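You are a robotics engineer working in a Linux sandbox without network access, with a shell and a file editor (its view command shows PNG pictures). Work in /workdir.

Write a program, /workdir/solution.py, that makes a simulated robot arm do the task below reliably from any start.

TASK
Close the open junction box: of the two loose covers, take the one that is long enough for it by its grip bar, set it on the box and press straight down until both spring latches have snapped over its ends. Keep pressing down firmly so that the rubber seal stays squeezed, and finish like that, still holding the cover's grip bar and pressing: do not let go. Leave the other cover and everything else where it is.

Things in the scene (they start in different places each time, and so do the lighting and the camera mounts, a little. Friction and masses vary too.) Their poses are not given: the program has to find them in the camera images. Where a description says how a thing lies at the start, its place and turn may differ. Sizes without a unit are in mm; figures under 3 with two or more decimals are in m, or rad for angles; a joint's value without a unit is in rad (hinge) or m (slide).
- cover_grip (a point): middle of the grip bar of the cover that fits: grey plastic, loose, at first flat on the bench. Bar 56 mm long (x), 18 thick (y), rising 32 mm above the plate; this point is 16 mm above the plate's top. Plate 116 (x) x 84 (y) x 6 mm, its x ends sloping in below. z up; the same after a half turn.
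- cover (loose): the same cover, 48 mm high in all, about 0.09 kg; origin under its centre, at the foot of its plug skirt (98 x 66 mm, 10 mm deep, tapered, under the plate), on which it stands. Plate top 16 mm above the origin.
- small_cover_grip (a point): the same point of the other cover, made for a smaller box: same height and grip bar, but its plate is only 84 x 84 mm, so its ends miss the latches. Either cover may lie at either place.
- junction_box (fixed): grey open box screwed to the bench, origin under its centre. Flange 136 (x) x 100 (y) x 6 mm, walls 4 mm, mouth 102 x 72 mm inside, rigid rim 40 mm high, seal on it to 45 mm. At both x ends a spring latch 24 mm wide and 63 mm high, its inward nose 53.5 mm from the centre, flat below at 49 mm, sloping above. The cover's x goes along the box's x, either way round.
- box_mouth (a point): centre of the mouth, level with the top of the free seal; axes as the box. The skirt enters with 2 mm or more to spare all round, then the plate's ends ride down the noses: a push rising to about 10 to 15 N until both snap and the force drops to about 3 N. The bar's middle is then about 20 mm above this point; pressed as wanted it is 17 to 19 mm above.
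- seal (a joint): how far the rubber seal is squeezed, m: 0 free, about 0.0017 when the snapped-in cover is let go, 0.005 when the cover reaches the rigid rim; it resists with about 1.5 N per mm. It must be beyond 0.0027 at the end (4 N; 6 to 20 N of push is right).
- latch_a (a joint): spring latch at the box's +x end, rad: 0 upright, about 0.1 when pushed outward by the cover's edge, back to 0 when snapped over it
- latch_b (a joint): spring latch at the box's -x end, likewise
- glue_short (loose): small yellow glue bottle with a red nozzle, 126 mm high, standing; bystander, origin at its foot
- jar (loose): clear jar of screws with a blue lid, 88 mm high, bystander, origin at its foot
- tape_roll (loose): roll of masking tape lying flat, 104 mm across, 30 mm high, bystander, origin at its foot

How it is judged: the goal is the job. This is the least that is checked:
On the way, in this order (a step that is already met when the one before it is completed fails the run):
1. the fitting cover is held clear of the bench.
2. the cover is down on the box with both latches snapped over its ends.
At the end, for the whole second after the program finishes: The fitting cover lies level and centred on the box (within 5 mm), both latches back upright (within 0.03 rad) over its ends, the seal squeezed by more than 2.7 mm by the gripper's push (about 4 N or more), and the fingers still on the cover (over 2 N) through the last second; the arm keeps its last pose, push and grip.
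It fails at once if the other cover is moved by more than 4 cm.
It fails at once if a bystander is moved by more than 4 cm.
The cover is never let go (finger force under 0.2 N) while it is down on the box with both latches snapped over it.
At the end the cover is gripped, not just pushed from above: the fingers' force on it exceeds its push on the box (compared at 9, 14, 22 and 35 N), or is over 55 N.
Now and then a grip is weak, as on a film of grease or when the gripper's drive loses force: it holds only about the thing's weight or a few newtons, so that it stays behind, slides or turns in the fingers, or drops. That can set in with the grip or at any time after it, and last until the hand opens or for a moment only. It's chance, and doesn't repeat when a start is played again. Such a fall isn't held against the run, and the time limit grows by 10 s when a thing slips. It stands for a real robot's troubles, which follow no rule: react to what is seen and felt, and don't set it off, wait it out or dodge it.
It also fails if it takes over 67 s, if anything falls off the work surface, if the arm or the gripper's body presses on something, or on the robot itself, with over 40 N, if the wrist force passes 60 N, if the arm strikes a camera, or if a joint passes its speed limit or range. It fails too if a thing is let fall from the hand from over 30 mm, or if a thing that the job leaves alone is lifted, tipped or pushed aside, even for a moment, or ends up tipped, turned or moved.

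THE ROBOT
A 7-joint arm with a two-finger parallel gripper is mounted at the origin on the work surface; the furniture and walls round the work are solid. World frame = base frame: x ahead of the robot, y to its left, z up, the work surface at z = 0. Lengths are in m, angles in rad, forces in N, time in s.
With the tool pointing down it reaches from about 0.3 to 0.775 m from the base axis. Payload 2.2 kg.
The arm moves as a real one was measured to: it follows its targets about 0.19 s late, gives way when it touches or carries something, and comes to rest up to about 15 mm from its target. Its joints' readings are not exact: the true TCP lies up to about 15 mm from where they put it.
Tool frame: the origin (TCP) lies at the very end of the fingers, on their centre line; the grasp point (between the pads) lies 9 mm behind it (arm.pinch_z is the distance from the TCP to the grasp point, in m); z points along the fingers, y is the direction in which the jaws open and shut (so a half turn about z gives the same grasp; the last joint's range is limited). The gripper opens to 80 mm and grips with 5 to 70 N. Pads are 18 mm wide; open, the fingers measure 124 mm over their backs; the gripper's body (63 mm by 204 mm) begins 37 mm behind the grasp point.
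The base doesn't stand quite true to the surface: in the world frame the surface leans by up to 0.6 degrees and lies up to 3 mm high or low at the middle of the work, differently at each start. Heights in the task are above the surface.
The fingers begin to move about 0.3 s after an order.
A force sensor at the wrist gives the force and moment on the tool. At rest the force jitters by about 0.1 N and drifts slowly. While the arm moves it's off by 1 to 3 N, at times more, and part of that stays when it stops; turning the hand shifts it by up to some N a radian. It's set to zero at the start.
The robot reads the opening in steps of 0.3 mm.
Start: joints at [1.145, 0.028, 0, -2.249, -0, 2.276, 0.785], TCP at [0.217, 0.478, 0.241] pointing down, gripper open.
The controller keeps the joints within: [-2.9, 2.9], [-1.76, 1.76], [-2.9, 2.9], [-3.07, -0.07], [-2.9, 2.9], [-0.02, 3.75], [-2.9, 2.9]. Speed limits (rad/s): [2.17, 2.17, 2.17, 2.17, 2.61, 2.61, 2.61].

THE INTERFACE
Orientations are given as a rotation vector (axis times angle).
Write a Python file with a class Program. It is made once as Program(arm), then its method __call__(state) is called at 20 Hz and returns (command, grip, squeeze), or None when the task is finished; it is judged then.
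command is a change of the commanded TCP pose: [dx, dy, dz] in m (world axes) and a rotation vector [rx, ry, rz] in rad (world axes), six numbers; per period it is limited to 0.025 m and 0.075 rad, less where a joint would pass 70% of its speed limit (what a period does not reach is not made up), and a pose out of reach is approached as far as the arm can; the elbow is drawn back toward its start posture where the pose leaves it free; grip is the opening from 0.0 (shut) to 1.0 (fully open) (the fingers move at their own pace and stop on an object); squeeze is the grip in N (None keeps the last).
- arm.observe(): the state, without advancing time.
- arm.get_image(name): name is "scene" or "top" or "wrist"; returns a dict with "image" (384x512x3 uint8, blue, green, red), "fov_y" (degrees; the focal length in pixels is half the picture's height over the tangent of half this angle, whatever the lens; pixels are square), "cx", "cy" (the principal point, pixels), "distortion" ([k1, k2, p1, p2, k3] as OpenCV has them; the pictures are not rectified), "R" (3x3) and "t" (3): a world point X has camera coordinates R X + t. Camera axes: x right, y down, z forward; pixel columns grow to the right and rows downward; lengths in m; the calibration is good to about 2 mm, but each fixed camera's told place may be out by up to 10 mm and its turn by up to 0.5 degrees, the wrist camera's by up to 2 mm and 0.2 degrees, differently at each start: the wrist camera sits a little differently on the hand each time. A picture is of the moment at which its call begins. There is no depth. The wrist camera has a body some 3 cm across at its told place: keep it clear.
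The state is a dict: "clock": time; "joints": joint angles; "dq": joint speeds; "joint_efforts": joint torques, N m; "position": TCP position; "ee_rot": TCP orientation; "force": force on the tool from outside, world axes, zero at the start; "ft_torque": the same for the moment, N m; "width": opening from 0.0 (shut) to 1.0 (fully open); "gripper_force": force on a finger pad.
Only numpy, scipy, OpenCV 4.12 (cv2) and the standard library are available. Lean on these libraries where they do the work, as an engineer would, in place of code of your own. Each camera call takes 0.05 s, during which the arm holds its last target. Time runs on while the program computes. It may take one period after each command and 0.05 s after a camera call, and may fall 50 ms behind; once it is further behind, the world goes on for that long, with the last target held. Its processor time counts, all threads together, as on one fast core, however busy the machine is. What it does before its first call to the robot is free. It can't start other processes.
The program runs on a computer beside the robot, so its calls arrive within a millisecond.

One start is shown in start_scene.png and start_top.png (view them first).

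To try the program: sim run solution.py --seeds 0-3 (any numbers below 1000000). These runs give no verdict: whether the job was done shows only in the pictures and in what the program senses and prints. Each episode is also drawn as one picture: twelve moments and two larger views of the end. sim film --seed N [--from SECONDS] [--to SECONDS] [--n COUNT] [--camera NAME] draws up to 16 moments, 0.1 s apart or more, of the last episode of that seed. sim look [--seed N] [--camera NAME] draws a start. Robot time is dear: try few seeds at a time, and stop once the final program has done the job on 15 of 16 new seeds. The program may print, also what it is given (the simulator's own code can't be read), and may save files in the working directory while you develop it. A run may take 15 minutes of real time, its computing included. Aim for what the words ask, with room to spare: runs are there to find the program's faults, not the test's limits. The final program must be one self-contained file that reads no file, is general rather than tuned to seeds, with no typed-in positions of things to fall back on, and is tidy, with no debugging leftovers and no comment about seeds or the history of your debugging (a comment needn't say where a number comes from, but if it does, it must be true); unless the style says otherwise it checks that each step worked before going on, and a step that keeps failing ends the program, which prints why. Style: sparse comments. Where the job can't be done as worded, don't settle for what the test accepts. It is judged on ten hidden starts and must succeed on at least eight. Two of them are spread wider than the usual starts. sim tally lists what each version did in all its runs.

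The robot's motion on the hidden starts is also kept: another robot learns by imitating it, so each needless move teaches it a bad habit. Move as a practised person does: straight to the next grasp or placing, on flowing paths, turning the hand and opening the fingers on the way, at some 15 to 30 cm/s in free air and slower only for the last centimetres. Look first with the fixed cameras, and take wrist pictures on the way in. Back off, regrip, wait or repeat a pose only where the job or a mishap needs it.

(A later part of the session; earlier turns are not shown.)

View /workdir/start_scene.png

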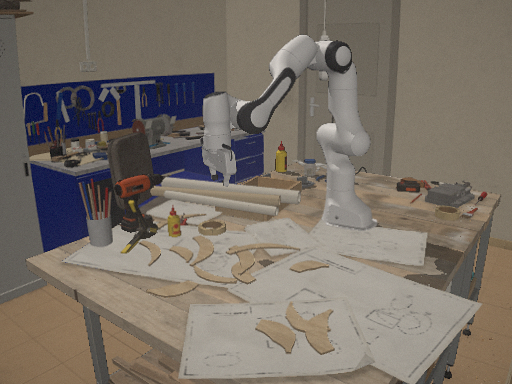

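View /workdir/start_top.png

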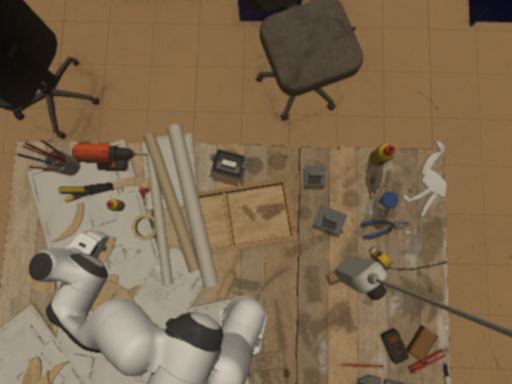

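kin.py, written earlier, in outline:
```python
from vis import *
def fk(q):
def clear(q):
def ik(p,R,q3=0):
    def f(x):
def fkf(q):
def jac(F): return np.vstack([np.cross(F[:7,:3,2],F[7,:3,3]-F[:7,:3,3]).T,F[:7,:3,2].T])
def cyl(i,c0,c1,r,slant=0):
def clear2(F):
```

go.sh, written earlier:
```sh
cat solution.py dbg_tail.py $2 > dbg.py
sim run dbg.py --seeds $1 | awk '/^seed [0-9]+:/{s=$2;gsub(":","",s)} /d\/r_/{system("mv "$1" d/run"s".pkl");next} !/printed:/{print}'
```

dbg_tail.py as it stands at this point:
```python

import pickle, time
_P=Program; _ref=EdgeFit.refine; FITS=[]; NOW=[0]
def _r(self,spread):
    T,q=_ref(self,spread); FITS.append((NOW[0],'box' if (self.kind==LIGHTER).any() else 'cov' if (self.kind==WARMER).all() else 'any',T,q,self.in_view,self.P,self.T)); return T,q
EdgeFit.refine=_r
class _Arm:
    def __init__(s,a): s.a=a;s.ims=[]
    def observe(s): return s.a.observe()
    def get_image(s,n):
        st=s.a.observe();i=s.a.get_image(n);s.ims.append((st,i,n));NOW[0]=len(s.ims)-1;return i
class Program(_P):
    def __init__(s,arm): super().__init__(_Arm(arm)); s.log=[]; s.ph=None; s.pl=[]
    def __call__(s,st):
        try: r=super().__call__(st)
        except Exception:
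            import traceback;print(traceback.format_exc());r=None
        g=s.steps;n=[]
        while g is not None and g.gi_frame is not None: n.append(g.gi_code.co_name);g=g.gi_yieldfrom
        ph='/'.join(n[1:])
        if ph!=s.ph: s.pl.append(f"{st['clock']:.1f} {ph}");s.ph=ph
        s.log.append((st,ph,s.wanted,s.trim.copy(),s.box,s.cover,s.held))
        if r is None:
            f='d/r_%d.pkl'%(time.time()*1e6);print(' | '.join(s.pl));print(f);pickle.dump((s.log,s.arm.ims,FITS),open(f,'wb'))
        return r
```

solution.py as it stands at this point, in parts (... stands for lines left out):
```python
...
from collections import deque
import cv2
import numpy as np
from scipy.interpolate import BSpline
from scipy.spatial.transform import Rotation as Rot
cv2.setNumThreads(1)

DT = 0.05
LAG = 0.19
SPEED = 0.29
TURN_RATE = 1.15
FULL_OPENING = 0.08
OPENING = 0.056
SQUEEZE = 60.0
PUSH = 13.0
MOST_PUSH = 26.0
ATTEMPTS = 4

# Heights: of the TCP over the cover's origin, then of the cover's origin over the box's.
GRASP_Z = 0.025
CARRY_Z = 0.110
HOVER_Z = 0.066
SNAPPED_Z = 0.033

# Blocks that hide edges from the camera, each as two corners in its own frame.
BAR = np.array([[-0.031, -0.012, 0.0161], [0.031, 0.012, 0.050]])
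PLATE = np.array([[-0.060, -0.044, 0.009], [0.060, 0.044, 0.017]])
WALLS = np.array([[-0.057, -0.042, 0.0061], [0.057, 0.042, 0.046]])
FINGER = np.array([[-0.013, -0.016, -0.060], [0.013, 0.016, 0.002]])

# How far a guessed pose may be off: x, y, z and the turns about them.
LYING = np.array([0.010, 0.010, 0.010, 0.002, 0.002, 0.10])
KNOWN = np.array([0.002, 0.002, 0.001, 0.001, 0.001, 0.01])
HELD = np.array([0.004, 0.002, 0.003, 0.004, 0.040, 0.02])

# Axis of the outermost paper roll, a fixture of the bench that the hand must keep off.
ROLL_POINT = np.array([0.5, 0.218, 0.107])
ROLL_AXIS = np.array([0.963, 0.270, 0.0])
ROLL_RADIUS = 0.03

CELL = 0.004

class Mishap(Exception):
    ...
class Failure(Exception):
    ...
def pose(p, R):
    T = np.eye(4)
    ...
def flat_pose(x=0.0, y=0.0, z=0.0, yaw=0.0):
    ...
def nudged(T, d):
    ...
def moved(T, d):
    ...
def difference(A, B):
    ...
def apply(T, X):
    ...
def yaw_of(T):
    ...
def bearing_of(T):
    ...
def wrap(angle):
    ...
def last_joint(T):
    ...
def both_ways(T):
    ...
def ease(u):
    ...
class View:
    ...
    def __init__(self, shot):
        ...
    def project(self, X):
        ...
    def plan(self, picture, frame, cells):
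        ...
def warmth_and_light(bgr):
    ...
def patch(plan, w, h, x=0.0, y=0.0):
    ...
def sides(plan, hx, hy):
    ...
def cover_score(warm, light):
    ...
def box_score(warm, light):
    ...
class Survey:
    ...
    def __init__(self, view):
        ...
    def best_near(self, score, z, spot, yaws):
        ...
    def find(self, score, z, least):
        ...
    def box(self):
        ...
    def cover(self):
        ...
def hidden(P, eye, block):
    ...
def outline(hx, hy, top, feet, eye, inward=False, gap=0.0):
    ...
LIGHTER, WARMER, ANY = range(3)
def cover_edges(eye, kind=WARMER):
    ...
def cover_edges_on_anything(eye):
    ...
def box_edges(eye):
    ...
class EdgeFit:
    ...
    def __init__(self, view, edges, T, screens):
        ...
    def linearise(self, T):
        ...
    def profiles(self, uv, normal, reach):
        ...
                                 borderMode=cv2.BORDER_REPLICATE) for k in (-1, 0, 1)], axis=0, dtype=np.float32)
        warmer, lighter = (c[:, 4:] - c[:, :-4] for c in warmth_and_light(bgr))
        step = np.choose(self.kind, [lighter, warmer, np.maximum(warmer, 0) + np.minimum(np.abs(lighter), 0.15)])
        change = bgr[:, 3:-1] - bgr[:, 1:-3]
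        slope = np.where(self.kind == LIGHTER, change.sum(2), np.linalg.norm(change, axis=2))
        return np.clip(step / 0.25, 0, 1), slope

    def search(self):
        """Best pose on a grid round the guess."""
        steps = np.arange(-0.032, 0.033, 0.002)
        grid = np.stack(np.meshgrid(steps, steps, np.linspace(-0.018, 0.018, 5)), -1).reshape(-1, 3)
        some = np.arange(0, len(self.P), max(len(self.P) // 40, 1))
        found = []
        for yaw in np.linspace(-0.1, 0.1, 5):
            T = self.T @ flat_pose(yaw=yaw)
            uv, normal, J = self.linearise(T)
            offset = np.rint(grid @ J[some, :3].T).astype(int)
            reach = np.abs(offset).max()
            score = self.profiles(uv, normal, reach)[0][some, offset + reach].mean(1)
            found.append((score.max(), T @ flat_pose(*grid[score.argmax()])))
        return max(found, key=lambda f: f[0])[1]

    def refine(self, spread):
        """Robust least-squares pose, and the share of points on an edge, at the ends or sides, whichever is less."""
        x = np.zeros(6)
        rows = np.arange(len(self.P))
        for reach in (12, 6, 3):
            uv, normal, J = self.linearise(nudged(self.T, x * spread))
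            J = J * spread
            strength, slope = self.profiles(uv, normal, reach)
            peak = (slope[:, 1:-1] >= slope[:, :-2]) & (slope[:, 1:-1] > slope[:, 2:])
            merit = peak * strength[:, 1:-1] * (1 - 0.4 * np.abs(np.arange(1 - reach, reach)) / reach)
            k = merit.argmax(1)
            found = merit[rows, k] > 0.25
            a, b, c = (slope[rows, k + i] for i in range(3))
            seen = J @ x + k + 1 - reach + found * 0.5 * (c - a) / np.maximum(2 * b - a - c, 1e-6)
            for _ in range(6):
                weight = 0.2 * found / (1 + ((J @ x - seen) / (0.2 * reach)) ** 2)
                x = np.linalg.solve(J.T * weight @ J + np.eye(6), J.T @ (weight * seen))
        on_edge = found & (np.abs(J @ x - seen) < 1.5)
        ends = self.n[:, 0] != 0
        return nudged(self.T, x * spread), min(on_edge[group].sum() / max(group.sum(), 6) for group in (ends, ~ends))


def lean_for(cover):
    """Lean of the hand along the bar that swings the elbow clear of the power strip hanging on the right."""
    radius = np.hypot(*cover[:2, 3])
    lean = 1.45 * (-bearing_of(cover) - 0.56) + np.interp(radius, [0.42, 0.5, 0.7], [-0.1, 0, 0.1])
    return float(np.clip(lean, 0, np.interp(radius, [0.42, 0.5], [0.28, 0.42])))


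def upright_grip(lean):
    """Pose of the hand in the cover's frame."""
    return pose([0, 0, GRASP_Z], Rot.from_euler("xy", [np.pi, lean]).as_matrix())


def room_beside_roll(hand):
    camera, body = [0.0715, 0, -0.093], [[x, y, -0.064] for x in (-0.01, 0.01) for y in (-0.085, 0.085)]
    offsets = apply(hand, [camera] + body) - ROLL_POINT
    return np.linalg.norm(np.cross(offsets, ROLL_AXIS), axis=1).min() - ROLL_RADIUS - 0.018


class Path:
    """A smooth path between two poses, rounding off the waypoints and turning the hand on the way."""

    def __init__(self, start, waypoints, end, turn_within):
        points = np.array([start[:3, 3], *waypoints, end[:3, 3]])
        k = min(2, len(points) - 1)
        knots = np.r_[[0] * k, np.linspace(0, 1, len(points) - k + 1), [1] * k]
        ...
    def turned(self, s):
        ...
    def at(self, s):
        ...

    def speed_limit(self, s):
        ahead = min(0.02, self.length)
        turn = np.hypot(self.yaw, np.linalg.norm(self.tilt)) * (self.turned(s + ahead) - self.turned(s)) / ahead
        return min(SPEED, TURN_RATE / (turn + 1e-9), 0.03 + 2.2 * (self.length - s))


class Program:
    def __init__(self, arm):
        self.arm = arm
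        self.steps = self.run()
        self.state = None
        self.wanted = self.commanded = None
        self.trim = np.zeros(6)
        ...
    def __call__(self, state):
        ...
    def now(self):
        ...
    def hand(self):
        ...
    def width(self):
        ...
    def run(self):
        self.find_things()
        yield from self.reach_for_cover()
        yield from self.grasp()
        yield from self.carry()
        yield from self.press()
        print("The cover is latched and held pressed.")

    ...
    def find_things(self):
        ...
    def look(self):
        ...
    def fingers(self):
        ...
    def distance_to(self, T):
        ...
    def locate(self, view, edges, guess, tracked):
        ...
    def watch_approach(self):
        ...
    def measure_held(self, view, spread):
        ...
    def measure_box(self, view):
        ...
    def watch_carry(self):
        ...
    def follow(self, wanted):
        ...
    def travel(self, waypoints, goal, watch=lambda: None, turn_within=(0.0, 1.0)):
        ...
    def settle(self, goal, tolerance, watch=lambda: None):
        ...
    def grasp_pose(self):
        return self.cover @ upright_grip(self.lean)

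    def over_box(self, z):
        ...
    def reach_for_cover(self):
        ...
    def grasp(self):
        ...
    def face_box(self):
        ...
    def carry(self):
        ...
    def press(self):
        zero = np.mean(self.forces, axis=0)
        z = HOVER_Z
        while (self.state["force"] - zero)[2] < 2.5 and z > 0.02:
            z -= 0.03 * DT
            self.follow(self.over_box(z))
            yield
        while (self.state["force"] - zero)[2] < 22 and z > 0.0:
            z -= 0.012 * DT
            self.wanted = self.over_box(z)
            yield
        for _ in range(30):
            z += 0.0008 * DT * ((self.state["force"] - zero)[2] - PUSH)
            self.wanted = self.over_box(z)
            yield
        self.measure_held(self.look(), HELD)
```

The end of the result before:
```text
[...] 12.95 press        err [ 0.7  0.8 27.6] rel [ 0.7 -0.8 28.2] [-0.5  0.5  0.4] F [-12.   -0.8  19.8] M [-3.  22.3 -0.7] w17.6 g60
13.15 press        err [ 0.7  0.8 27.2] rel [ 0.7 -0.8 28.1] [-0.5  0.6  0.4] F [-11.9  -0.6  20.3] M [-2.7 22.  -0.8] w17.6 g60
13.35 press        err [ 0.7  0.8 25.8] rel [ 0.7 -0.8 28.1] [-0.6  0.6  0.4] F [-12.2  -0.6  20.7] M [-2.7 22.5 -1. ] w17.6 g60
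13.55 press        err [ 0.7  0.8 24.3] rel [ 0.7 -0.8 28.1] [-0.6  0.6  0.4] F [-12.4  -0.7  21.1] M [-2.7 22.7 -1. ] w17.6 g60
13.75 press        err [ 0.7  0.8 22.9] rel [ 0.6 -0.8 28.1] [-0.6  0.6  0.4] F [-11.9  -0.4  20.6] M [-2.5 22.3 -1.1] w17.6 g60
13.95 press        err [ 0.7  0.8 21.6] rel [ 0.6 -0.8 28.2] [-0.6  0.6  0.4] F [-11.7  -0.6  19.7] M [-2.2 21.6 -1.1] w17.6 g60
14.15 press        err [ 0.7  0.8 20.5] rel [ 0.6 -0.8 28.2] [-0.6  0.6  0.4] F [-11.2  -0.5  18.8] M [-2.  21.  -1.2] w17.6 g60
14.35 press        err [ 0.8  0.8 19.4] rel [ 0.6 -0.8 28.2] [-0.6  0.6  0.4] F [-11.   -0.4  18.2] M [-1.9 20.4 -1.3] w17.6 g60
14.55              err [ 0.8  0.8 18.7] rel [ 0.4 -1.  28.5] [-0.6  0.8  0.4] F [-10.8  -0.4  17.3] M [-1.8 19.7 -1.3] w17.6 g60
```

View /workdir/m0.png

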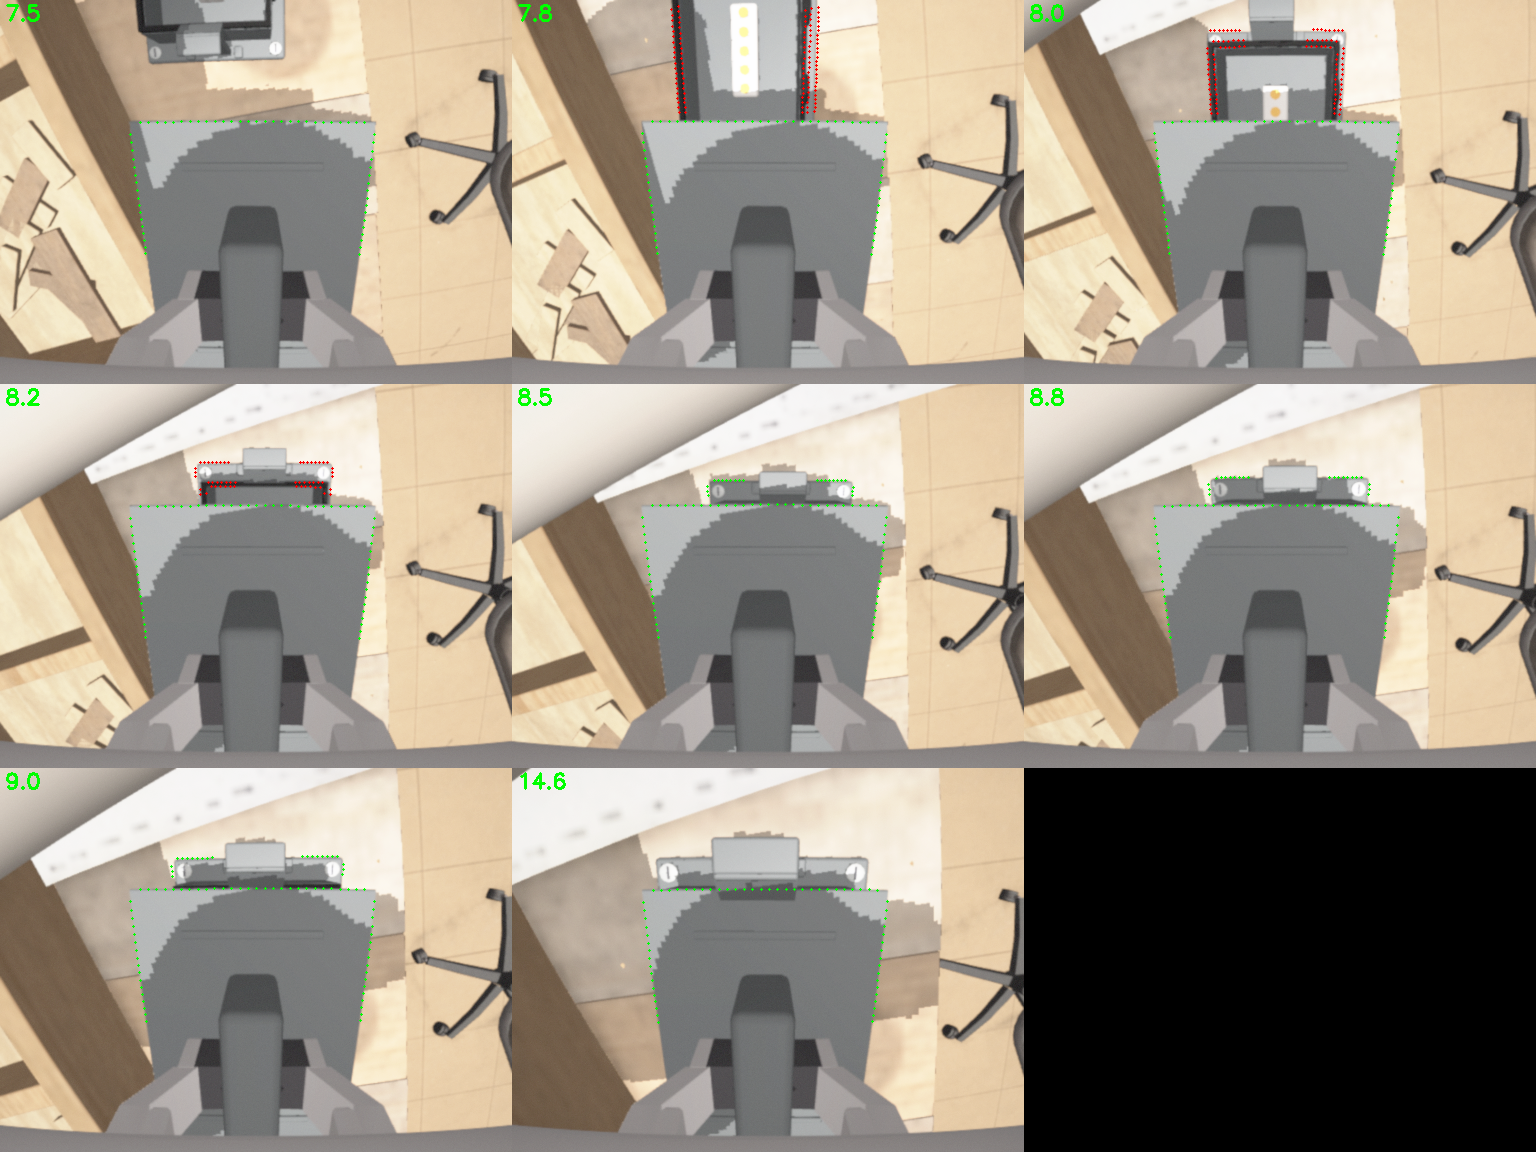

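```bash
cd /workdir; cat > t12.py <<'E'
from kin import fkf,jac
from solution import *
import pickle
from scipy.optimize import nnls
np.set_printoptions(precision=3,suppress=True,linewidth=200)
A=[];b=[];Js=[]
for s,t0,t1 in ((11,12.2,14.7),(12,10.4,13)):
    log=[l for l in pickle.load(open(f'd/run{s}.pkl','rb'))[0] if t0<l[0]['clock']<t1]
    def e(l): st=l[0];return difference(moved(l[2],l[3]),pose(st['position'],Rot.from_rotvec(st['ee_rot']).as_matrix()))
    for l in log:
        J=jac(fkf(l[0]['joints']));A.append(J*(l[0]['joint_efforts']-log[0][0]['joint_efforts']));b.append(e(l)-e(log[0]))
    Js.append(J);print(log[-1][0]['joint_efforts']-log[0][0]['joint_efforts'],log[-1][0]['joints'])
c,r=nnls(np.vstack(A),np.concatenate(b));print(1/(c+1e-9),r)
for J in Js:
    for cc in (c,1/np.array([400,400,400,400,200,150,60])):
        d=J@(cc*J[2]);print(d*1e3,d/d[2])
E
python3 t12.py
```

```text
[ 0.104  5.453  0.43  -2.179  0.226  0.55  -0.04 ] [ 0.292  0.599 -0.133 -1.95  -0.263  2.423 -0.181]
[-0.069  5.598 -0.381 -2.285  0.811  0.127 -0.026] [ 0.158  0.562  0.036 -2.013 -0.015  2.591 -0.437]
[1.000e+09 3.706e+02 1.000e+09 1.000e+09 7.389e+01 2.728e+01 1.655e+01] 0.09185483773022096
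[ 0.825  0.304  1.025  1.056 -3.23   0.606] [ 0.805  0.297  1.     1.031 -3.152  0.591]
[ 0.901  0.151  1.182  0.581 -2.587  0.087] [ 0.762  0.128  1.     0.492 -2.189  0.073]
[ 1.157  0.213  1.293  0.929 -4.892 -0.043] [ 0.895  0.165  1.     0.719 -3.784 -0.033]
[ 0.985  0.19   1.307  0.548 -2.988 -0.   ] [ 0.754  0.146  1.     0.42  -2.286 -0.   ]
```

```bash
cd /workdir; python3 - <<'E'
s=open('solution.py').read()
def rep(a,b):
    global s
    assert s.count(a)==1,a
    s=s.replace(a,b)
rep("OPENING = 0.056","OPENING = 0.05")
rep("SNAPPED_Z = 0.033","RESTING_Z = 0.041\nSEATED_Z = 0.030")
rep("GRASP_Z = 0.025","GRASP_Z = 0.026")
rep("CARRY_Z = 0.110","CARRY_Z = 0.105")
rep("ATTEMPTS = 4","ATTEMPTS = 5")
rep("""KNOWN = np.array([0.002, 0.002, 0.001, 0.001, 0.001, 0.01])
HELD = np.array([0.004, 0.002, 0.003, 0.004, 0.040, 0.02])""","""KNOWN = np.array([0.003, 0.003, 0.001, 0.001, 0.001, 0.006])
HELD = np.array([0.004, 0.002, 0.003, 0.002, 0.002, 0.02])
LOOSE = np.array([0.020, 0.020, 0.020, 0.200, 0.200, 0.20])""")
rep('''    def search(self):
        """Best pose on a grid round the guess."""
        steps = np.arange(-0.032, 0.033, 0.002)
        grid = np.stack(np.meshgrid(steps, steps, np.linspace(-0.018, 0.018, 5)), -1).reshape(-1, 3)
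''','''    def search(self, xs, ys, zs, turns):
        """Best pose on a grid of shifts and turns round the guess."""
        grid = np.stack(np.meshgrid(xs, ys, zs), -1).reshape(-1, 3)
''')
rep('''        for yaw in np.linspace(-0.1, 0.1, 5):
            T = self.T @ flat_pose(yaw=yaw)
''','''        for turn in turns:
            T = nudged(self.T, np.r_[0, 0, 0, turn])
''')
rep("# Axis of the outer",'''# Grids to search round a guess: shifts in x, y and z, and turns.
WIDE = (np.linspace(-0.032, 0.032, 33), np.linspace(-0.032, 0.032, 33), np.linspace(-0.018, 0.018, 5),
        np.linspace([0, 0, -0.1], [0, 0, 0.1], 5))
NARROW = (np.linspace(-0.01, 0.01, 21), np.linspace(-0.012, 0.012, 25), np.linspace(-0.003, 0.003, 3), [[0, 0, 0]])
SLIPPED = (np.linspace(-0.02, 0.02, 41), np.linspace(-0.001, 0.001, 3), np.linspace(-0.024, 0.014, 20),
           np.linspace([0, -0.36, 0], [0, 0.36, 0], 13))

# Axis of the outer''')
rep("for reach in (12, 6, 3):","for reach in reaches:")
rep("def refine(self, spread):","def refine(self, spread, reaches=(20, 10, 5, 3)):")
s=s[:s.index("class Program:")]+'''def fallen_cover_guesses(view):
    """Poses, however tilted, at which the long cover would fill a grey patch of the picture."""
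    warm = cv2.GaussianBlur(warmth_and_light(view.image)[0], (0, 0), 1)
    corners = np.array([[1, 1, 0], [1, -1, 0], [-1, -1, 0], [-1, 1, 0]]) * [0.058, 0.042, 0]
    for level in np.percentile(warm, 1) + np.array([0.08, 0.16, 0.24]):
        grey = cv2.morphologyEx((warm < level).astype(np.uint8), cv2.MORPH_OPEN, np.ones((7, 7)))
        for contour in cv2.findContours(grey, cv2.RETR_EXTERNAL, cv2.CHAIN_APPROX_SIMPLE)[0]:
            hull = cv2.convexHull(contour)
            if cv2.contourArea(contour) < 2000 or len(hull) < 5:
                continue
            quad = cv2.approxPolyN(hull.astype(np.float32), 4).reshape(4, 2)
            for order in ([0, 1, 2, 3], [1, 2, 3, 0], [3, 2, 1, 0], [0, 3, 2, 1]):
                _, turns, places, _ = cv2.solvePnPGeneric(corners, quad[order], view.K, view.dist,
                                                          flags=cv2.SOLVEPNP_IPPE)
                for turn, place in zip(turns, places):
                    T = np.linalg.inv(view.T) @ pose(place.ravel(), cv2.Rodrigues(turn)[0]) @ flat_pose(z=-0.016)
                    if T[2, 2] > 0.6 and -0.03 < T[2, 3] < 0.11:
                        yield T


class Program:
    def __init__(self, arm):
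        self.arm = arm
        self.steps = self.run()
        self.state = None
        self.wanted = self.commanded = None
        self.trim, self.integral, self.error = np.zeros((3, 6))
        self.history = deque(maxlen=7)
        self.forces = deque(maxlen=6)
        self.opening = OPENING
        self.last_look = -np.inf
        self.box = self.cover = None
        self.box_seen = self.cover_seen = False
        self.held = self.held_at_grasp = None  # the cover's pose in the hand's frame
        self.lean = 0.0

    def __call__(self, state):
        self.state = state
        self.forces.append(state["force"])
        if self.wanted is None:
            self.wanted = self.commanded = self.hand
        try:
            next(self.steps)
        except StopIteration:
            return None
        except Failure as failure:
            print(f"Stopped: {failure}.")
            return None
        self.history.append((self.now, self.wanted))
        step = difference(moved(self.wanted, self.trim), self.commanded)
        step /= max(1, np.linalg.norm(step[:3]) / 0.022, np.linalg.norm(step[3:]) / 0.068)
        self.commanded = moved(self.commanded, step)
        return step, self.opening / FULL_OPENING, SQUEEZE

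    @property
    def now(self):
        return self.state["clock"]

    @property
    def hand(self):
        return pose(self.state["position"], Rot.from_rotvec(self.state["ee_rot"]).as_matrix())

    @property
    def width(self):
        return self.state["width"] * FULL_OPENING

    @property
    def weak(self):
        return self.state["gripper_force"] < 0.5 * SQUEEZE

    @property
    def slipped(self):
        slip = difference(self.held, self.held_at_grasp)
        return np.linalg.norm(slip[:3]) > 0.005 or np.linalg.norm(slip[3:]) > 0.09

    @property
    def cover_in_box(self):
        return np.linalg.inv(self.box) @ self.hand @ self.held

    def run(self):
        self.find_things()
        for attempt in range(ATTEMPTS):
            try:
                if attempt:
                    yield from self.find_cover_again()
                yield from self.reach_for_cover()
                yield from self.grasp()
                yield from self.carry()
                yield from self.press()
                print("The cover is latched and held pressed.")
                return
            except Mishap as mishap:
                print(f"At {self.now:.1f} s: {mishap}.")
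        raise Failure(f"the cover is not on after {ATTEMPTS} attempts")

    # Seeing

    def find_things(self):
        for _ in range(3):
            survey = Survey(View(self.arm.get_image("top")))
            self.box, self.cover = survey.box(), survey.cover()
            if self.box is not None and self.cover is not None:
                return
        raise Failure("the top camera does not show the box and the long cover")

    def look(self):
        self.state = self.arm.observe()
        self.last_look = self.now
        return View(self.arm.get_image("wrist"))

    def distance_to(self, T):
        return np.linalg.norm(self.state["position"][:2] - T[:2, 3])

    def fit(self, view, edges, guess, spread, grid=None, least_in_view=0.3):
        """Pose of a model near a guess, and the quality of the fit from 0 to 1."""
        screens = [(self.hand @ flat_pose(y=side * (self.width / 2 + 0.013)), FINGER) for side in (1, -1)]
        if edges is box_edges and self.held is not None:
            screens.append((self.hand @ self.held, PLATE))
        fit = EdgeFit(view, edges, guess, screens)
        if grid and fit.in_view >= least_in_view:
            fit = EdgeFit(view, edges, fit.search(*grid), screens)
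        if fit.in_view < least_in_view:
            return guess, 0.0
        return fit.refine(spread, (7, 4, 3)) if grid else fit.refine(spread)

    def measure_cover(self, view):
        on_bench = self.cover[2, 2] > 0.999 and self.cover[2, 3] < 0.025
        edges = cover_edges if on_bench else cover_edges_on_anything
        grid, least_in_view = (None, 0.6) if self.cover_seen else (WIDE, 0.8)
        T, quality = self.fit(view, edges, self.cover, LYING, grid, least_in_view)
        if quality > 0.65:
            self.cover, self.cover_seen = T, True

    def measure_box(self, view):
        spread, grid, least_in_view = (KNOWN, NARROW, 0.07) if self.box_seen else (LYING, WIDE, 0.25)
        T, quality = self.fit(view, box_edges, self.box, spread, grid, 0.7 if self.held is None else least_in_view)
        if quality >= 0.5:
            self.box, self.box_seen = flat_pose(*T[:3, 3], yaw_of(T)), True

    def measure_held(self, view):
        guess = self.hand @ self.held
        T, quality = self.fit(view, cover_edges_on_anything, guess, HELD)
        if quality < 0.6:
            T, quality = self.fit(view, cover_edges_on_anything, guess, HELD * [1, 1, 1, 1, 20, 1], SLIPPED)
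        if quality >= 0.6:
            self.held = np.linalg.inv(self.hand) @ T
        return quality >= 0.6

    def watch_approach(self):
        if np.linalg.norm(self.state["force"]) > 14:
            raise Mishap("the hand met something on its way to the cover")
        height = self.wanted[2, 3] - self.grasp_pose()[2, 3]
        if height < 0.04 and not self.cover_seen:
            raise Mishap("the wrist camera does not show the long cover where it was expected")
        if self.now - self.last_look < 0.3 or height < 0.01:
            return
        if self.distance_to(self.cover) < 0.11:
            self.measure_cover(self.look())
        elif not self.box_seen and abs(apply(np.linalg.inv(self.hand), self.box[:3, 3])[0] - 0.05) < 0.09:
            self.measure_box(self.look())

    def check_not_dropped(self):
        if self.width < 0.012:
            raise Mishap("the cover slipped out of the fingers")

    def watch_carry(self):
        self.check_not_dropped()
        near = self.distance_to(self.box) < 0.07
        if self.now - self.last_look > (0.22 if near else 0.4):
            view = self.look()
            if self.measure_held(view):
                self.cover = self.hand @ self.held
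            if near:
                self.measure_box(view)

    def spot_cover(self, guesses):
        """Look for the cover, lying anyhow, in a wrist picture."""
        view = self.look()
        fits = [self.fit(view, cover_edges_on_anything, T, LOOSE, WIDE, 0.8) for T in guesses]
        fits += [self.fit(view, cover_edges_on_anything, T, LOOSE, None, 0.8) for T in fallen_cover_guesses(view)]
        T, quality = max(fits, key=lambda f: f[1])
        if quality > 0.7:
            self.cover, self.cover_seen = flat_pose(*T[:3, 3], yaw_of(T)) if T[2, 2] > 0.997 else T, True

    # Moving

    def follow(self, wanted):
        """Set the wanted pose, and trim out what friction and load leave between it and the arm."""
        if self.history:
            times, poses = zip(*self.history)
            errors = np.array([difference(T, self.hand) for T in poses])
            error = np.array([np.interp(self.now - LAG, times, e) for e in errors.T])
            velocity = (errors[-1, :3] - error[:3]) / (LAG - DT)
            error[:3] -= 0.8 * velocity * (velocity @ error[:3]) / (velocity @ velocity + 0.01 ** 2)
            slow = 1 / (1 + (np.linalg.norm(velocity) / 0.14) ** 4)
            limit = np.repeat([0.015, 0.03], 3)
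            error = slow * np.clip(error, -limit / 2, limit / 2)
            gain = np.array([2.2, 2.2, 2.2, 0.7, 0.7, 1.5])
            self.integral = np.clip(self.integral + DT * (gain * error - (1 - slow) * self.integral), -limit, limit)
            self.trim = self.integral + np.repeat([1.0, 0.3], 3) * (2 * error - self.error)
            self.error = error
        self.wanted = wanted

    def take_up_from_here(self):
        self.wanted = self.hand
        self.trim, self.integral, self.error = np.zeros((3, 6))
        self.history.clear()

    def travel(self, waypoints, goal, watch=lambda: None, turn_within=(0.0, 1.0), end_speed=0.03):
        """Flow past the waypoints to goal(), which may shift as watch() learns more."""
        planned = goal()
        path = Path(self.wanted, waypoints, planned, turn_within)
        s, speed, shift = 0.0, 0.0, np.zeros(6)
        while s < path.length:
            watch()
            speed = min(speed + 0.7 * DT, path.speed_limit(s), end_speed + 2.2 * (path.length - s))
            s = min(s + speed * DT, path.length)
            if path.length - s < 0.25:
                shift += 0.3 * (difference(goal(), planned) - shift)
            self.follow(moved(path.at(s), shift))
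            yield

    def settle(self, goal, tolerance, watch=lambda: None):
        deadline = self.now + 1.2
        while (np.abs(difference(goal(), self.hand)) > tolerance).any() and self.now < deadline:
            watch()
            self.follow(moved(self.wanted, 0.5 * difference(goal(), self.wanted)))
            yield

    # The job

    def grasp_pose(self):
        return self.cover @ upright_grip(self.lean)

    def over_box(self, z):
        return self.box @ flat_pose(z=z) @ np.linalg.inv(self.held)

    def reach_for_cover(self):
        if np.linalg.norm(difference(self.grasp_pose(), self.hand)[:3]) < 0.035:
            yield from self.travel([], self.grasp_pose)
        else:
            self.cover = min(both_ways(self.cover), key=lambda T: abs(last_joint(T) + 1.15))
            self.lean = lean_for(self.cover)
            above = apply(self.cover, [[0, 0, 0.15], [0, 0, 0.06]])
            above[0, 2] = min(above[0, 2], self.wanted[2, 3])
            waypoints = sweep(self.wanted[:3, 3], above[0]) if self.distance_to(self.cover) > 0.3 else []
            yield from self.travel([*waypoints, *above], self.grasp_pose, self.watch_approach, (0.0, 0.72))
        yield from self.settle(self.grasp_pose, [0.004, 0.004, 0.011, 0.035, 0.035, 0.035])

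    def grasp(self):
        self.opening = 0.0
        deadline = self.now + 2.0
        widths = deque(maxlen=2)
        while (len(widths) < 2 or np.ptp(widths) > 0.0004 or self.width > 0.024) and self.now < deadline:
            if self.width > 0.024:
                self.follow(self.grasp_pose())
            yield
            widths.append(self.width)
        if not 0.014 < self.width < 0.022:
            raise Mishap("the fingers did not close on the bar")
        self.held = np.linalg.inv(self.hand) @ self.cover
        self.held[1, 3] -= apply(self.held, [0, 0, GRASP_Z])[1]
        self.measure_held(self.look())
        self.held_at_grasp = self.held
        if self.weak:
            raise Mishap("the grip is weak")

    def face_box(self):
        """Choose which way round the cover goes on: the lesser turn, unless that puts the hand against the roll."""
        near, far = sorted(both_ways(self.box), key=lambda T: abs(last_joint(T) + 0.7))
        room = [room_beside_roll(T @ flat_pose(z=SEATED_Z) @ np.linalg.inv(self.held)) for T in (near, far)]
        turn_round = room[0] < min(0.012, room[1] - 0.005) and 0 < last_joint(far) - 1.1 * self.lean < 2.8
        self.box = far if turn_round else near

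    def carry(self):
        self.face_box()
        start, there = self.wanted, self.over_box(CARRY_Z)[:3, 3]
        offset = difference(self.over_box(RESTING_Z), self.hand)
        if (np.abs(offset) < [0.004, 0.004, 0.008, 0.05, 0.05, 0.05]).all():
            return
        top = np.r_[start[:2, 3], max(there[2], start[2, 3] + 0.04)]
        waypoints = [0.65 * start[:3, 3] + 0.35 * top, top, 0.7 * top + 0.3 * there, 0.25 * top + 0.75 * there,
                     there, there - [0, 0, 0.03]]
        for _ in self.travel(waypoints, lambda: self.over_box(HOVER_Z), self.watch_carry, (0.14, 0.76), 0.04):
            if (self.weak or self.slipped) and self.distance_to(start) < 0.05:
                yield from self.put_back(start @ self.held_at_grasp)
                raise Mishap("the grip gave way in the lift")
            yield
        yield from self.settle(lambda: self.over_box(HOVER_Z), [0.003, 0.003, 0.02, 0.03, 0.03, 0.02], self.watch_carry)

    def put_back(self, place):
        goal = place @ np.linalg.inv(self.held)
        self.take_up_from_here()
        yield from self.travel([np.r_[goal[:2, 3], self.wanted[2, 3]]], lambda: goal, self.check_not_dropped)
        yield from self.settle(lambda: goal, [0.01, 0.01, 0.004, 0.1, 0.1, 0.1], self.check_not_dropped)

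    def press(self):
        zero = np.mean(self.forces, axis=0)
        z = (np.linalg.inv(self.box) @ self.wanted @ self.held)[2, 3]
        while z > SEATED_Z and (self.state["force"] - zero)[2] < 2.5:
            self.watch_carry()
            z -= 0.04 * DT
            self.follow(moved(self.wanted, [0.5, 0.5, 1, 0.5, 0.5, 0.5] * difference(self.over_box(z), self.wanted)))
            yield
        if self.weak or self.slipped:
            raise Mishap("the grip gave way; the cover rests on the box for a new one")

        # The joints give under load, so a straight push needs its target drawn inward and pitched as well as lowered.
        c, s = np.cos(bearing_of(self.box)), np.sin(bearing_of(self.box))
        per_newton = np.array([-0.75 * c, -0.75 * s, -1, -2.3 * s, 2.3 * c, 0]) / 700
        base, load, steady, latched = self.trim.copy(), 0.0, 0, False
        deadline = self.now + 5.0
        on_noses = self.cover_in_box[2, 3]
        while steady < 8:
            self.check_not_dropped()
            if self.now - self.last_look > 0.3 or self.seated(on_noses) != latched:
                self.measure_held(self.look())
            latched = self.seated(on_noses)
            force = self.state["force"] - zero
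            if force[2] < 4 and load < 4:
                on_noses = self.cover_in_box[2, 3]
            if self.weak and self.cover_in_box[2, 3] > SEATED_Z + 0.007 and force[2] < 7:
                raise Mishap("the grip gave way before the latches snapped")
            if self.now > deadline:
                if latched:
                    raise Failure("the cover is latched, but the grip or the push is not firm")
                yield from self.lift_off()
                return False
            if latched:
                load += DT * np.clip(3.0 * (PUSH - force[2]), -25, 10)
            else:
                load += DT * np.clip(3.0 * (MOST_PUSH - force[2]), -16, 16)
            load = min(load, 1.4 * MOST_PUSH)
            base[:2] += 0.002 * DT * (force[:2] - np.clip(force[:2], -1, 1))
            self.trim = base + load * per_newton
            steady = steady + 1 if latched and abs(force[2] - PUSH) < 3 and not self.weak else 0
            yield
        return True

    def seated(self, on_noses):
        """Whether the cover is level, centred and down past the noses, given its height when it met them."""
        T = self.cover_in_box
        low = T[2, 3] < SEATED_Z + 0.001 or T[2, 3] < min(SEATED_Z + 0.005, on_noses - 0.008)
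        return low and np.hypot(*T[:2, 3]) < 0.007 and T[2, 2] > np.cos(0.045)

    def lift_off(self):
        self.take_up_from_here()
        yield from self.travel([], lambda: self.over_box(CARRY_Z), self.watch_carry)

    def find_cover_again(self):
        """Open the hand and find the cover: still between the fingers, or wherever it fell."""
        self.take_up_from_here()
        in_fingers = self.held is not None and self.width > 0.012
        if in_fingers:
            self.cover = self.hand @ self.held
        self.held, self.cover_seen, self.opening = None, False, OPENING
        deadline = self.now + 1.5
        while 0.012 < self.width < OPENING - 0.012 and self.now < deadline:
            yield
        if in_fingers:
            T, quality = self.fit(self.look(), cover_edges_on_anything, self.cover, LYING)
            if quality > 0.6:
                self.cover, self.cover_seen = T, True
                return
        last = flat_pose(*self.cover[:2, 3], self.box[2, 3], yaw_of(self.hand))
        guesses = [last, self.box @ flat_pose(z=RESTING_Z)]
        for ahead, height in ((0.0, 0.14), (0.06, 0.22), (-0.08, 0.22)):
            lookout = last @ flat_pose(x=ahead, z=height) @ upright_grip(lean_for(last))
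            yield from self.travel([np.r_[self.wanted[:2, 3], lookout[2, 3]]], lambda: lookout, end_speed=0.08)
            from_top = Survey(View(self.arm.get_image("top"))).cover()
            self.spot_cover(guesses if from_top is None else [from_top, *guesses])
            if self.cover_seen:
                return
            if from_top is not None and ahead:
                self.cover = from_top
                return
        raise Failure("the cover is not to be seen lying where it can be taken by its bar")
'''
rep('''                yield from self.press()
''','''                if not (yield from self.press()):
                    print(f"At {self.now:.1f} s: the cover did not snap in; setting it on afresh.")
                    yield from self.set_on_afresh()
                    if not (yield from self.press()):
                        raise Failure("the cover does not snap in")
''')
rep("                yield from self.lift_off()\n","")
rep('''    def lift_off(self):
        self.take_up_from_here()
        yield from self.travel([], lambda: self.over_box(CARRY_Z), self.watch_carry)
''','''    def set_on_afresh(self):
        """Lift the cover until the camera sees into the box again, and bring it back."""
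        self.take_up_from_here()
        aside = self.box @ flat_pose(x=-0.04, z=CARRY_Z) @ np.linalg.inv(self.held)
        for _ in self.travel([np.r_[self.wanted[:2, 3], aside[2, 3]]] * 2, lambda: aside, self.check_not_dropped):
            if self.state["force"][2] < -7:
                # The latches hold it down, so the box is higher than it was seen.
                self.box[2, 3] += self.cover_in_box[2, 3] - SEATED_Z - 0.003
                self.take_up_from_here()
                return
            yield
        self.box_seen = False
        self.measure_box(self.look())
        yield from self.travel([self.over_box(CARRY_Z)[:3, 3]], lambda: self.over_box(HOVER_Z), self.watch_carry)
        yield from self.line_up()

    def line_up(self):
        yield from self.settle(lambda: self.over_box(HOVER_Z), [0.003, 0.003, 0.02, 0.03, 0.03, 0.02], self.watch_carry)
        self.free_force = np.mean(self.forces, axis=0)
''')
rep('''            yield
        yield from self.settle(lambda: self.over_box(HOVER_Z), [0.003, 0.003, 0.02, 0.03, 0.03, 0.02], self.watch_carry)
''','''            yield
        yield from self.line_up()
''')
rep("        zero = np.mean(self.forces, axis=0)\n","")
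s=s.replace('self.state["force"] - zero','self.state["force"] - self.free_force')
rep("        self.opening = OPENING\n","        self.free_force = np.zeros(3)\n        self.opening = OPENING\n")
rep(", 0.03 + 2.2 * (self.length - s))",")")
rep("class Path:",'''def sweep(a, b):
    """Waypoints on an arc round the base, staying high over the clutter of the first part."""
    u = np.array([0.25, 0.5, 0.75])
    bearing = np.interp(u, [0, 1], [np.arctan2(p[1], p[0]) for p in (a, b)])
    radius = np.interp(u, [0, 1], [np.hypot(p[0], p[1]) for p in (a, b)])
    return np.c_[radius * np.cos(bearing), radius * np.sin(bearing), np.interp(u, [0.4, 1], [a[2], b[2]])]


class Path:''')
s=s.replace("upright_grip","grip_pose")
open('solution.py','w').write(s)
E
cat > sm.py <<'E'
import sys,pickle
from kin import fkf,clear2
from solution import *
np.set_printoptions(precision=1,suppress=True,linewidth=250)
H=lambda st:pose(st['position'],Rot.from_rotvec(st['ee_rot']).as_matrix())
L=[]
for s in sys.argv[1:]:
    try: log,ims,fits=pickle.load(open(f'd/run{s}.pkl','rb'))
    except OSError: continue
    im=(255*(ims[-1][1]['image'][20:240,90:430]/255)**.7).astype(np.uint8);cv2.putText(im,s,(5,20),0,.7,(0,255,0),2);L.append(im)
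    st,ph,W,tr,B,C,G=log[-1]
    if G is None: continue
    rel=lambda l:difference(np.linalg.inv(l[4])@H(l[0])@l[6],np.eye(4))*[1e3,1e3,1e3,57.3,57.3,57.3]
    P=[l for l in log if l[1]=='press'];ent=next(l for l in P if rel(l)[2]<49)
    print(s,f"t{st['clock']:.1f}",'end',rel(log[-1]),'F',st['force'],'entry',rel(ent)[:2],'grip',np.linalg.inv(G)[:3,3]*1e3,f"lean{np.degrees(np.arccos(-G[2,2])):.0f} q7 {st['joints'][6]:.1f} sock{1e3*min(clear2(fkf(l[0]['joints'])) for l in log[::3]):.0f} roll{1e3*min(room_beside_roll(H(l[0])) for l in log):.0f}",'boxq',' '.join(f'{f[3]*9:.0f}' for f in fits if f[5][:,2].min()<.007))
L+=[0*L[0]]*(-len(L)%4);cv2.imwrite('m1.png',np.vstack([np.hstack(L[j:j+4]) for j in range(0,len(L),4)]))
E
sh go.sh 8-11; python3 sm.py 8 9 10 11; python3 an.py 11 l 7.8 30 2
```

View /workdir/m1.png

```text
seed 8: ran (3.18 s, 0.12 s of it while the program computed)
  peaks (forces smoothed over 0.04 s; joint_speed as a share of its limit): {'wrist_N': 2.07, 'joint_speed': 0.26}
    Traceback (most recent call last):
      File "/workdir/dbg.py", line 802, in __call__
        try: r=super().__call__(st)
               ~~~~~~~~~~~~~~~~^^^^
      File "/workdir/dbg.py", line 435, in __call__
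        next(self.steps)
        ~~~~^^^^^^^^^^^^
      File "/workdir/dbg.py", line 478, in run
        yield from self.reach_for_cover()
      File "/workdir/dbg.py", line 643, in reach_for_cover
        yield from self.travel([*waypoints, *above], self.grasp_pose, self.watch_approach, (0.0, 0.72))
      File "/workdir/dbg.py", line 611, in travel
        watch()
        ~~~~~^^
      File "/workdir/dbg.py", line 556, in watch_approach
        self.measure_box(self.look())
        ~~~~~~~~~~~~~~~~^^^^^^^^^^^^^
      File "/workdir/dbg.py", line 532, in measure_box
        T, quality = self.fit(view, box_edges, self.box, spread, grid, 0.7 if self.held is None else least_in_view)
                     ~~~~~~~~^^^^^^^^^^^^^^^^^^^^^^^^^^^^^^^^^^^^^^^^^^^^^^^^^^^^^^^^^^^^^^^^^^^^^^^^^^^^^^^^^^^^^^
      File "/workdir/dbg.py", line 520, in fit
        return fit.refine(spread, (7, 4, 3)) if grid else fit.refine(spread)
               ~~~~~~~~~~^^^^^^^^^^^^^^^^^^^
    TypeError: _r() takes 2 positional arguments but 3 were given
    
    0.0 reach_for_cover/travel | 1.8 
seed 9: ran (3.83 s, 0.13 s of it while the program computed)
  peaks (forces smoothed over 0.04 s; joint_speed as a share of its limit): {'wrist_N': 2.2, 'joint_speed': 0.29}
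    Traceback (most recent call last):
      File "/workdir/dbg.py", line 802, in __call__
        try: r=super().__call__(st)
               ~~~~~~~~~~~~~~~~^^^^
      File "/workdir/dbg.py", line 435, in __call__
        next(self.steps)
        ~~~~^^^^^^^^^^^^
      File "/workdir/dbg.py", line 478, in run
        yield from self.reach_for_cover()
      File "/workdir/dbg.py", line 643, in reach_for_cover
        yield from self.travel([*waypoints, *above], self.grasp_pose, self.watch_approach, (0.0, 0.72))
      File "/workdir/dbg.py", line 611, in travel
        watch()
        ~~~~~^^
      File "/workdir/dbg.py", line 556, in watch_approach
        self.measure_box(self.look())
        ~~~~~~~~~~~~~~~~^^^^^^^^^^^^^
      File "/workdir/dbg.py", line 532, in measure_box
        T, quality = self.fit(view, box_edges, self.box, spread, grid, 0.7 if self.held is None else least_in_view)
                     ~~~~~~~~^^^^^^^^^^^^^^^^^^^^^^^^^^^^^^^^^^^^^^^^^^^^^^^^^^^^^^^^^^^^^^^^^^^^^^^^^^^^^^^^^^^^^^
      File "/workdir/dbg.py", line 520, in fit
        return fit.refine(spread, (7, 4, 3)) if grid else fit.refine(spread)
               ~~~~~~~~~~^^^^^^^^^^^^^^^^^^^
    TypeError: _r() takes 2 positional arguments but 3 were given
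    
    0.0 reach_for_cover/travel | 2.5 
seed 10: ran (3.88 s, 0.07 s of it while the program computed)
  peaks (forces smoothed over 0.04 s; joint_speed as a share of its limit): {'wrist_N': 2.11, 'joint_speed': 0.35}
    Traceback (most recent call last):
      File "/workdir/dbg.py", line 802, in __call__
        try: r=super().__call__(st)
               ~~~~~~~~~~~~~~~~^^^^
      File "/workdir/dbg.py", line 435, in __call__
        next(self.steps)
        ~~~~^^^^^^^^^^^^
      File "/workdir/dbg.py", line 478, in run
        yield from self.reach_for_cover()
      File "/workdir/dbg.py", line 643, in reach_for_cover
        yield from self.travel([*waypoints, *above], self.grasp_pose, self.watch_approach, (0.0, 0.72))
      File "/workdir/dbg.py", line 611, in travel
        watch()
        ~~~~~^^
      File "/workdir/dbg.py", line 556, in watch_approach
        self.measure_box(self.look())
        ~~~~~~~~~~~~~~~~^^^^^^^^^^^^^
      File "/workdir/dbg.py", line 532, in measure_box
        T, quality = self.fit(view, box_edges, self.box, spread, grid, 0.7 if self.held is None else least_in_view)
                     ~~~~~~~~^^^^^^^^^^^^^^^^^^^^^^^^^^^^^^^^^^^^^^^^^^^^^^^^^^^^^^^^^^^^^^^^^^^^^^^^^^^^^^^^^^^^^^
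      File "/workdir/dbg.py", line 520, in fit
        return fit.refine(spread, (7, 4, 3)) if grid else fit.refine(spread)
               ~~~~~~~~~~^^^^^^^^^^^^^^^^^^^
    TypeError: _r() takes 2 positional arguments but 3 were given
    
    0.0 reach_for_cover/travel | 2.5 
seed 11: ran (3.26 s, 0.11 s of it while the program computed)
  peaks (forces smoothed over 0.04 s; joint_speed as a share of its limit): {'wrist_N': 2.07, 'joint_speed': 0.24}
    Traceback (most recent call last):
      File "/workdir/dbg.py", line 802, in __call__
        try: r=super().__call__(st)
               ~~~~~~~~~~~~~~~~^^^^
      File "/workdir/dbg.py", line 435, in __call__
        next(self.steps)
        ~~~~^^^^^^^^^^^^
      File "/workdir/dbg.py", line 478, in run
        yield from self.reach_for_cover()
      File "/workdir/dbg.py", line 643, in reach_for_cover
        yield from self.travel([*waypoints, *above], self.grasp_pose, self.watch_approach, (0.0, 0.72))
      File "/workdir/dbg.py", line 611, in travel
        watch()
        ~~~~~^^
      File "/workdir/dbg.py", line 556, in watch_approach
        self.measure_box(self.look())
        ~~~~~~~~~~~~~~~~^^^^^^^^^^^^^
      File "/workdir/dbg.py", line 532, in measure_box
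        T, quality = self.fit(view, box_edges, self.box, spread, grid, 0.7 if self.held is None else least_in_view)
                     ~~~~~~~~^^^^^^^^^^^^^^^^^^^^^^^^^^^^^^^^^^^^^^^^^^^^^^^^^^^^^^^^^^^^^^^^^^^^^^^^^^^^^^^^^^^^^^
      File "/workdir/dbg.py", line 520, in fit
        return fit.refine(spread, (7, 4, 3)) if grid else fit.refine(spread)
               ~~~~~~~~~~^^^^^^^^^^^^^^^^^^^
    TypeError: _r() takes 2 positional arguments but 3 were given
    
    0.0 reach_for_cover/travel | 1.9 
seed 8 drawn, picture: /workdir/pics/film_27_8.png
seed 9 drawn, picture: /workdir/pics/film_27_9.png
seed 10 drawn, picture: /workdir/pics/film_27_10.png
seed 11 drawn, picture: /workdir/pics/film_27_11.png
4 run
```

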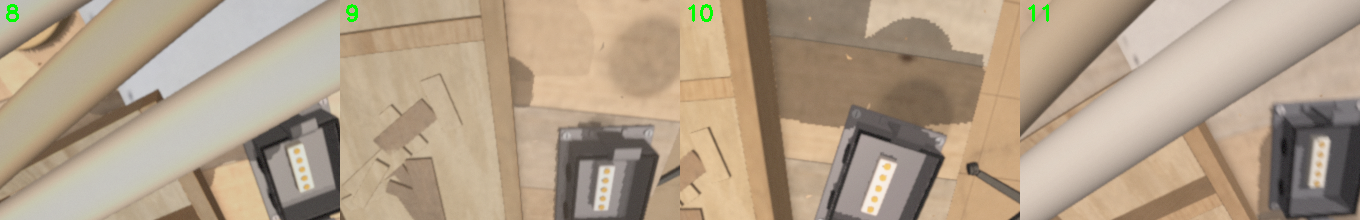

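```bash
cd /workdir; sed -i 's/def _r(self,spread)/def _r(self,*a)/;s/_ref(self,spread)/_ref(self,*a)/' dbg_tail.py; sed -i 's/\[0\] - 0.05) < 0.09/[0] - 0.06) < 0.08/' solution.py; sh go.sh 8-11; python3 sm.py 8 9 10 11; python3 an.py 11 l 7.8 30 2
```

View /workdir/m1.png

```text
seed 8: ran (14.83 s, 0.13 s of it while the program computed)
  peaks (forces smoothed over 0.04 s; joint_speed as a share of its limit): {'wrist_N': 12.3, 'joint_speed': 0.52}
    The cover is latched and held pressed.
    0.0 reach_for_cover/travel | 4.9 grasp | 5.7 carry | 10.3 press | 13.5 
seed 9: ran (15.63 s, 0.18 s of it while the program computed)
  peaks (forces smoothed over 0.04 s; joint_speed as a share of its limit): {'wrist_N': 24.28, 'joint_speed': 0.4}
    At 9.1 s: the grip gave way; the cover rests on the box for a new one.
    The cover is latched and held pressed.
    0.0 reach_for_cover/travel | 4.9 grasp | 5.6 carry | 8.4 press | 9.1 find_cover_again | 9.7 reach_for_cover/travel | 9.9 reach_for_cover/settle | 10.0 grasp | 10.8 press | 14.3 
seed 10: ran (11.56 s, 0.11 s of it while the program computed)
  peaks (forces smoothed over 0.04 s; joint_speed as a share of its limit): {'wrist_N': 12.84, 'joint_speed': 0.4}
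    The cover is latched and held pressed.
    0.0 reach_for_cover/travel | 4.6 grasp | 5.3 carry | 7.7 press | 10.3 
seed 11: stopped at 46.20 s: the program stopped with an error, or used up its computing time (46.2 s, 0.1 s of it while the program computed)
  peaks (forces smoothed over 0.04 s; joint_speed as a share of its limit): {'wrist_N': 25.33, 'joint_speed': 0.36}
    Traceback (most recent call last):
      File "/workdir/dbg.py", line 811, in __call__
    OSError: [Errno 27] File too large
    At 14.2 s: the cover did not snap in; setting it on afresh.
    At 16.9 s: the grip gave way; the cover rests on the box for a new one.
    At 20.4 s: the grip gave way in the lift.
    At 28.9 s: the cover did not snap in; setting it on afresh.
    At 31.6 s: the grip gave way; the cover rests on the box for a new one.
    At 35.1 s: the grip gave way in the lift.
    At 43.5 s: the cover did not snap in; setting it on afresh.
    At 46.2 s: the grip gave way; the cover rests on the box for a new one.
    Stopped: the cover is not on after 5 attempts.
    0.0 reach_for_cover/travel | 4.8 grasp | 5.6 carry | 8.8 press | 14.2 set_on_afresh | 15.2 set_on_afresh/travel | 16.4 set_on_afresh/line_up/settle | 16.4 press | 16.9 find_cover_again | 17.4 find_cover_again/travel | 18.1 reach_for_cover/travel | 19.4 grasp | 20.1 carry | 20.3 carry/put_back/travel | 20.4 find_cover_again | 20.9 reach_for_cover/travel | 21.0 grasp | 21.8 carry | 22.9 carry/line_up/settle | 23.4 press | 28.9 set_on_afresh | 29.9 set_on_afresh/travel | 31.1 set_on_afresh/line_up/settle | 31.1 press | 31.6 find_cover_again | 32.2 find_cover_again/travel | 33.0 reach_for_cover/travel | 34.2 grasp | 35.0 carry | 35.1 carry/put_back/travel | 35.1 find_cover_again | 35.7 reach_for_cover/travel | 35.8 grasp | 36.5 carry | 37.8 carry/line_up/settle | 37.9 press | 43.5 set_on_afresh | 44.5 set_on_afresh/travel | 45.6 press | 46.2 
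seed 8 drawn, picture: /workdir/pics/film_31_8.png
seed 9 drawn, picture: /workdir/pics/film_31_9.png
seed 10 drawn, picture: /workdir/pics/film_31_10.png
seed 11 drawn, picture: /workdir/pics/film_31_11.png
4 run
8 t13.5 end [ 2.3 -3.3 30.4 -1.1  0.   0.3] F [ 3.3  3.7 12. ] entry [ 2.3 -0.9] grip [-2.6 -1.1 24.7] lean16 q7 2.0 sock14 roll80 boxq 8 8 7 6 7 8 9 8
9 t14.3 end [ 2.9  2.5 31.3  1.1  1.1 -0.1] F [-0.7  0.8 12.6] entry [6.2 1.5] grip [ 1.4  0.8 21.2] lean14 q7 -0.7 sock11 roll139 boxq 7 0 8 9 9 8 9 8
10 t10.3 end [ 0.1  4.3 34.2  0.6  0.4 -0.1] F [ 0.7  0.6 12.8] entry [-0.1  2.1] grip [-0.7 -1.9 26. ] lean0 q7 -0.6 sock75 roll133 boxq 8 3 9 6 9 6 6 6
sh: -c: line 1: syntax error near unexpected token `('
sh: -c: line 1: `mv f='d/r_%d.pkl'%(time.time()*1e6);print(' d/run11.pkl'
Traceback (most recent call last):
  File "/workdir/sm.py", line 8, in <module>
    try: log,ims,fits=pickle.load(open(f'd/run{s}.pkl','rb'))
                      ~~~~~~~~~~~^^^^^^^^^^^^^^^^^^^^^^^^^^^^
_pickle.UnpicklingError: pickle data was truncated
Traceback (most recent call last):
  File "/workdir/an.py", line 4, in <module>
    log,ims,fits=pickle.load(open(f'd/run{sys.argv[1]}.pkl','rb'))
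                 ~~~~~~~~~~~^^^^^^^^^^^^^^^^^^^^^^^^^^^^^^^^^^^^^^
_pickle.UnpicklingError: pickle data was truncated
```

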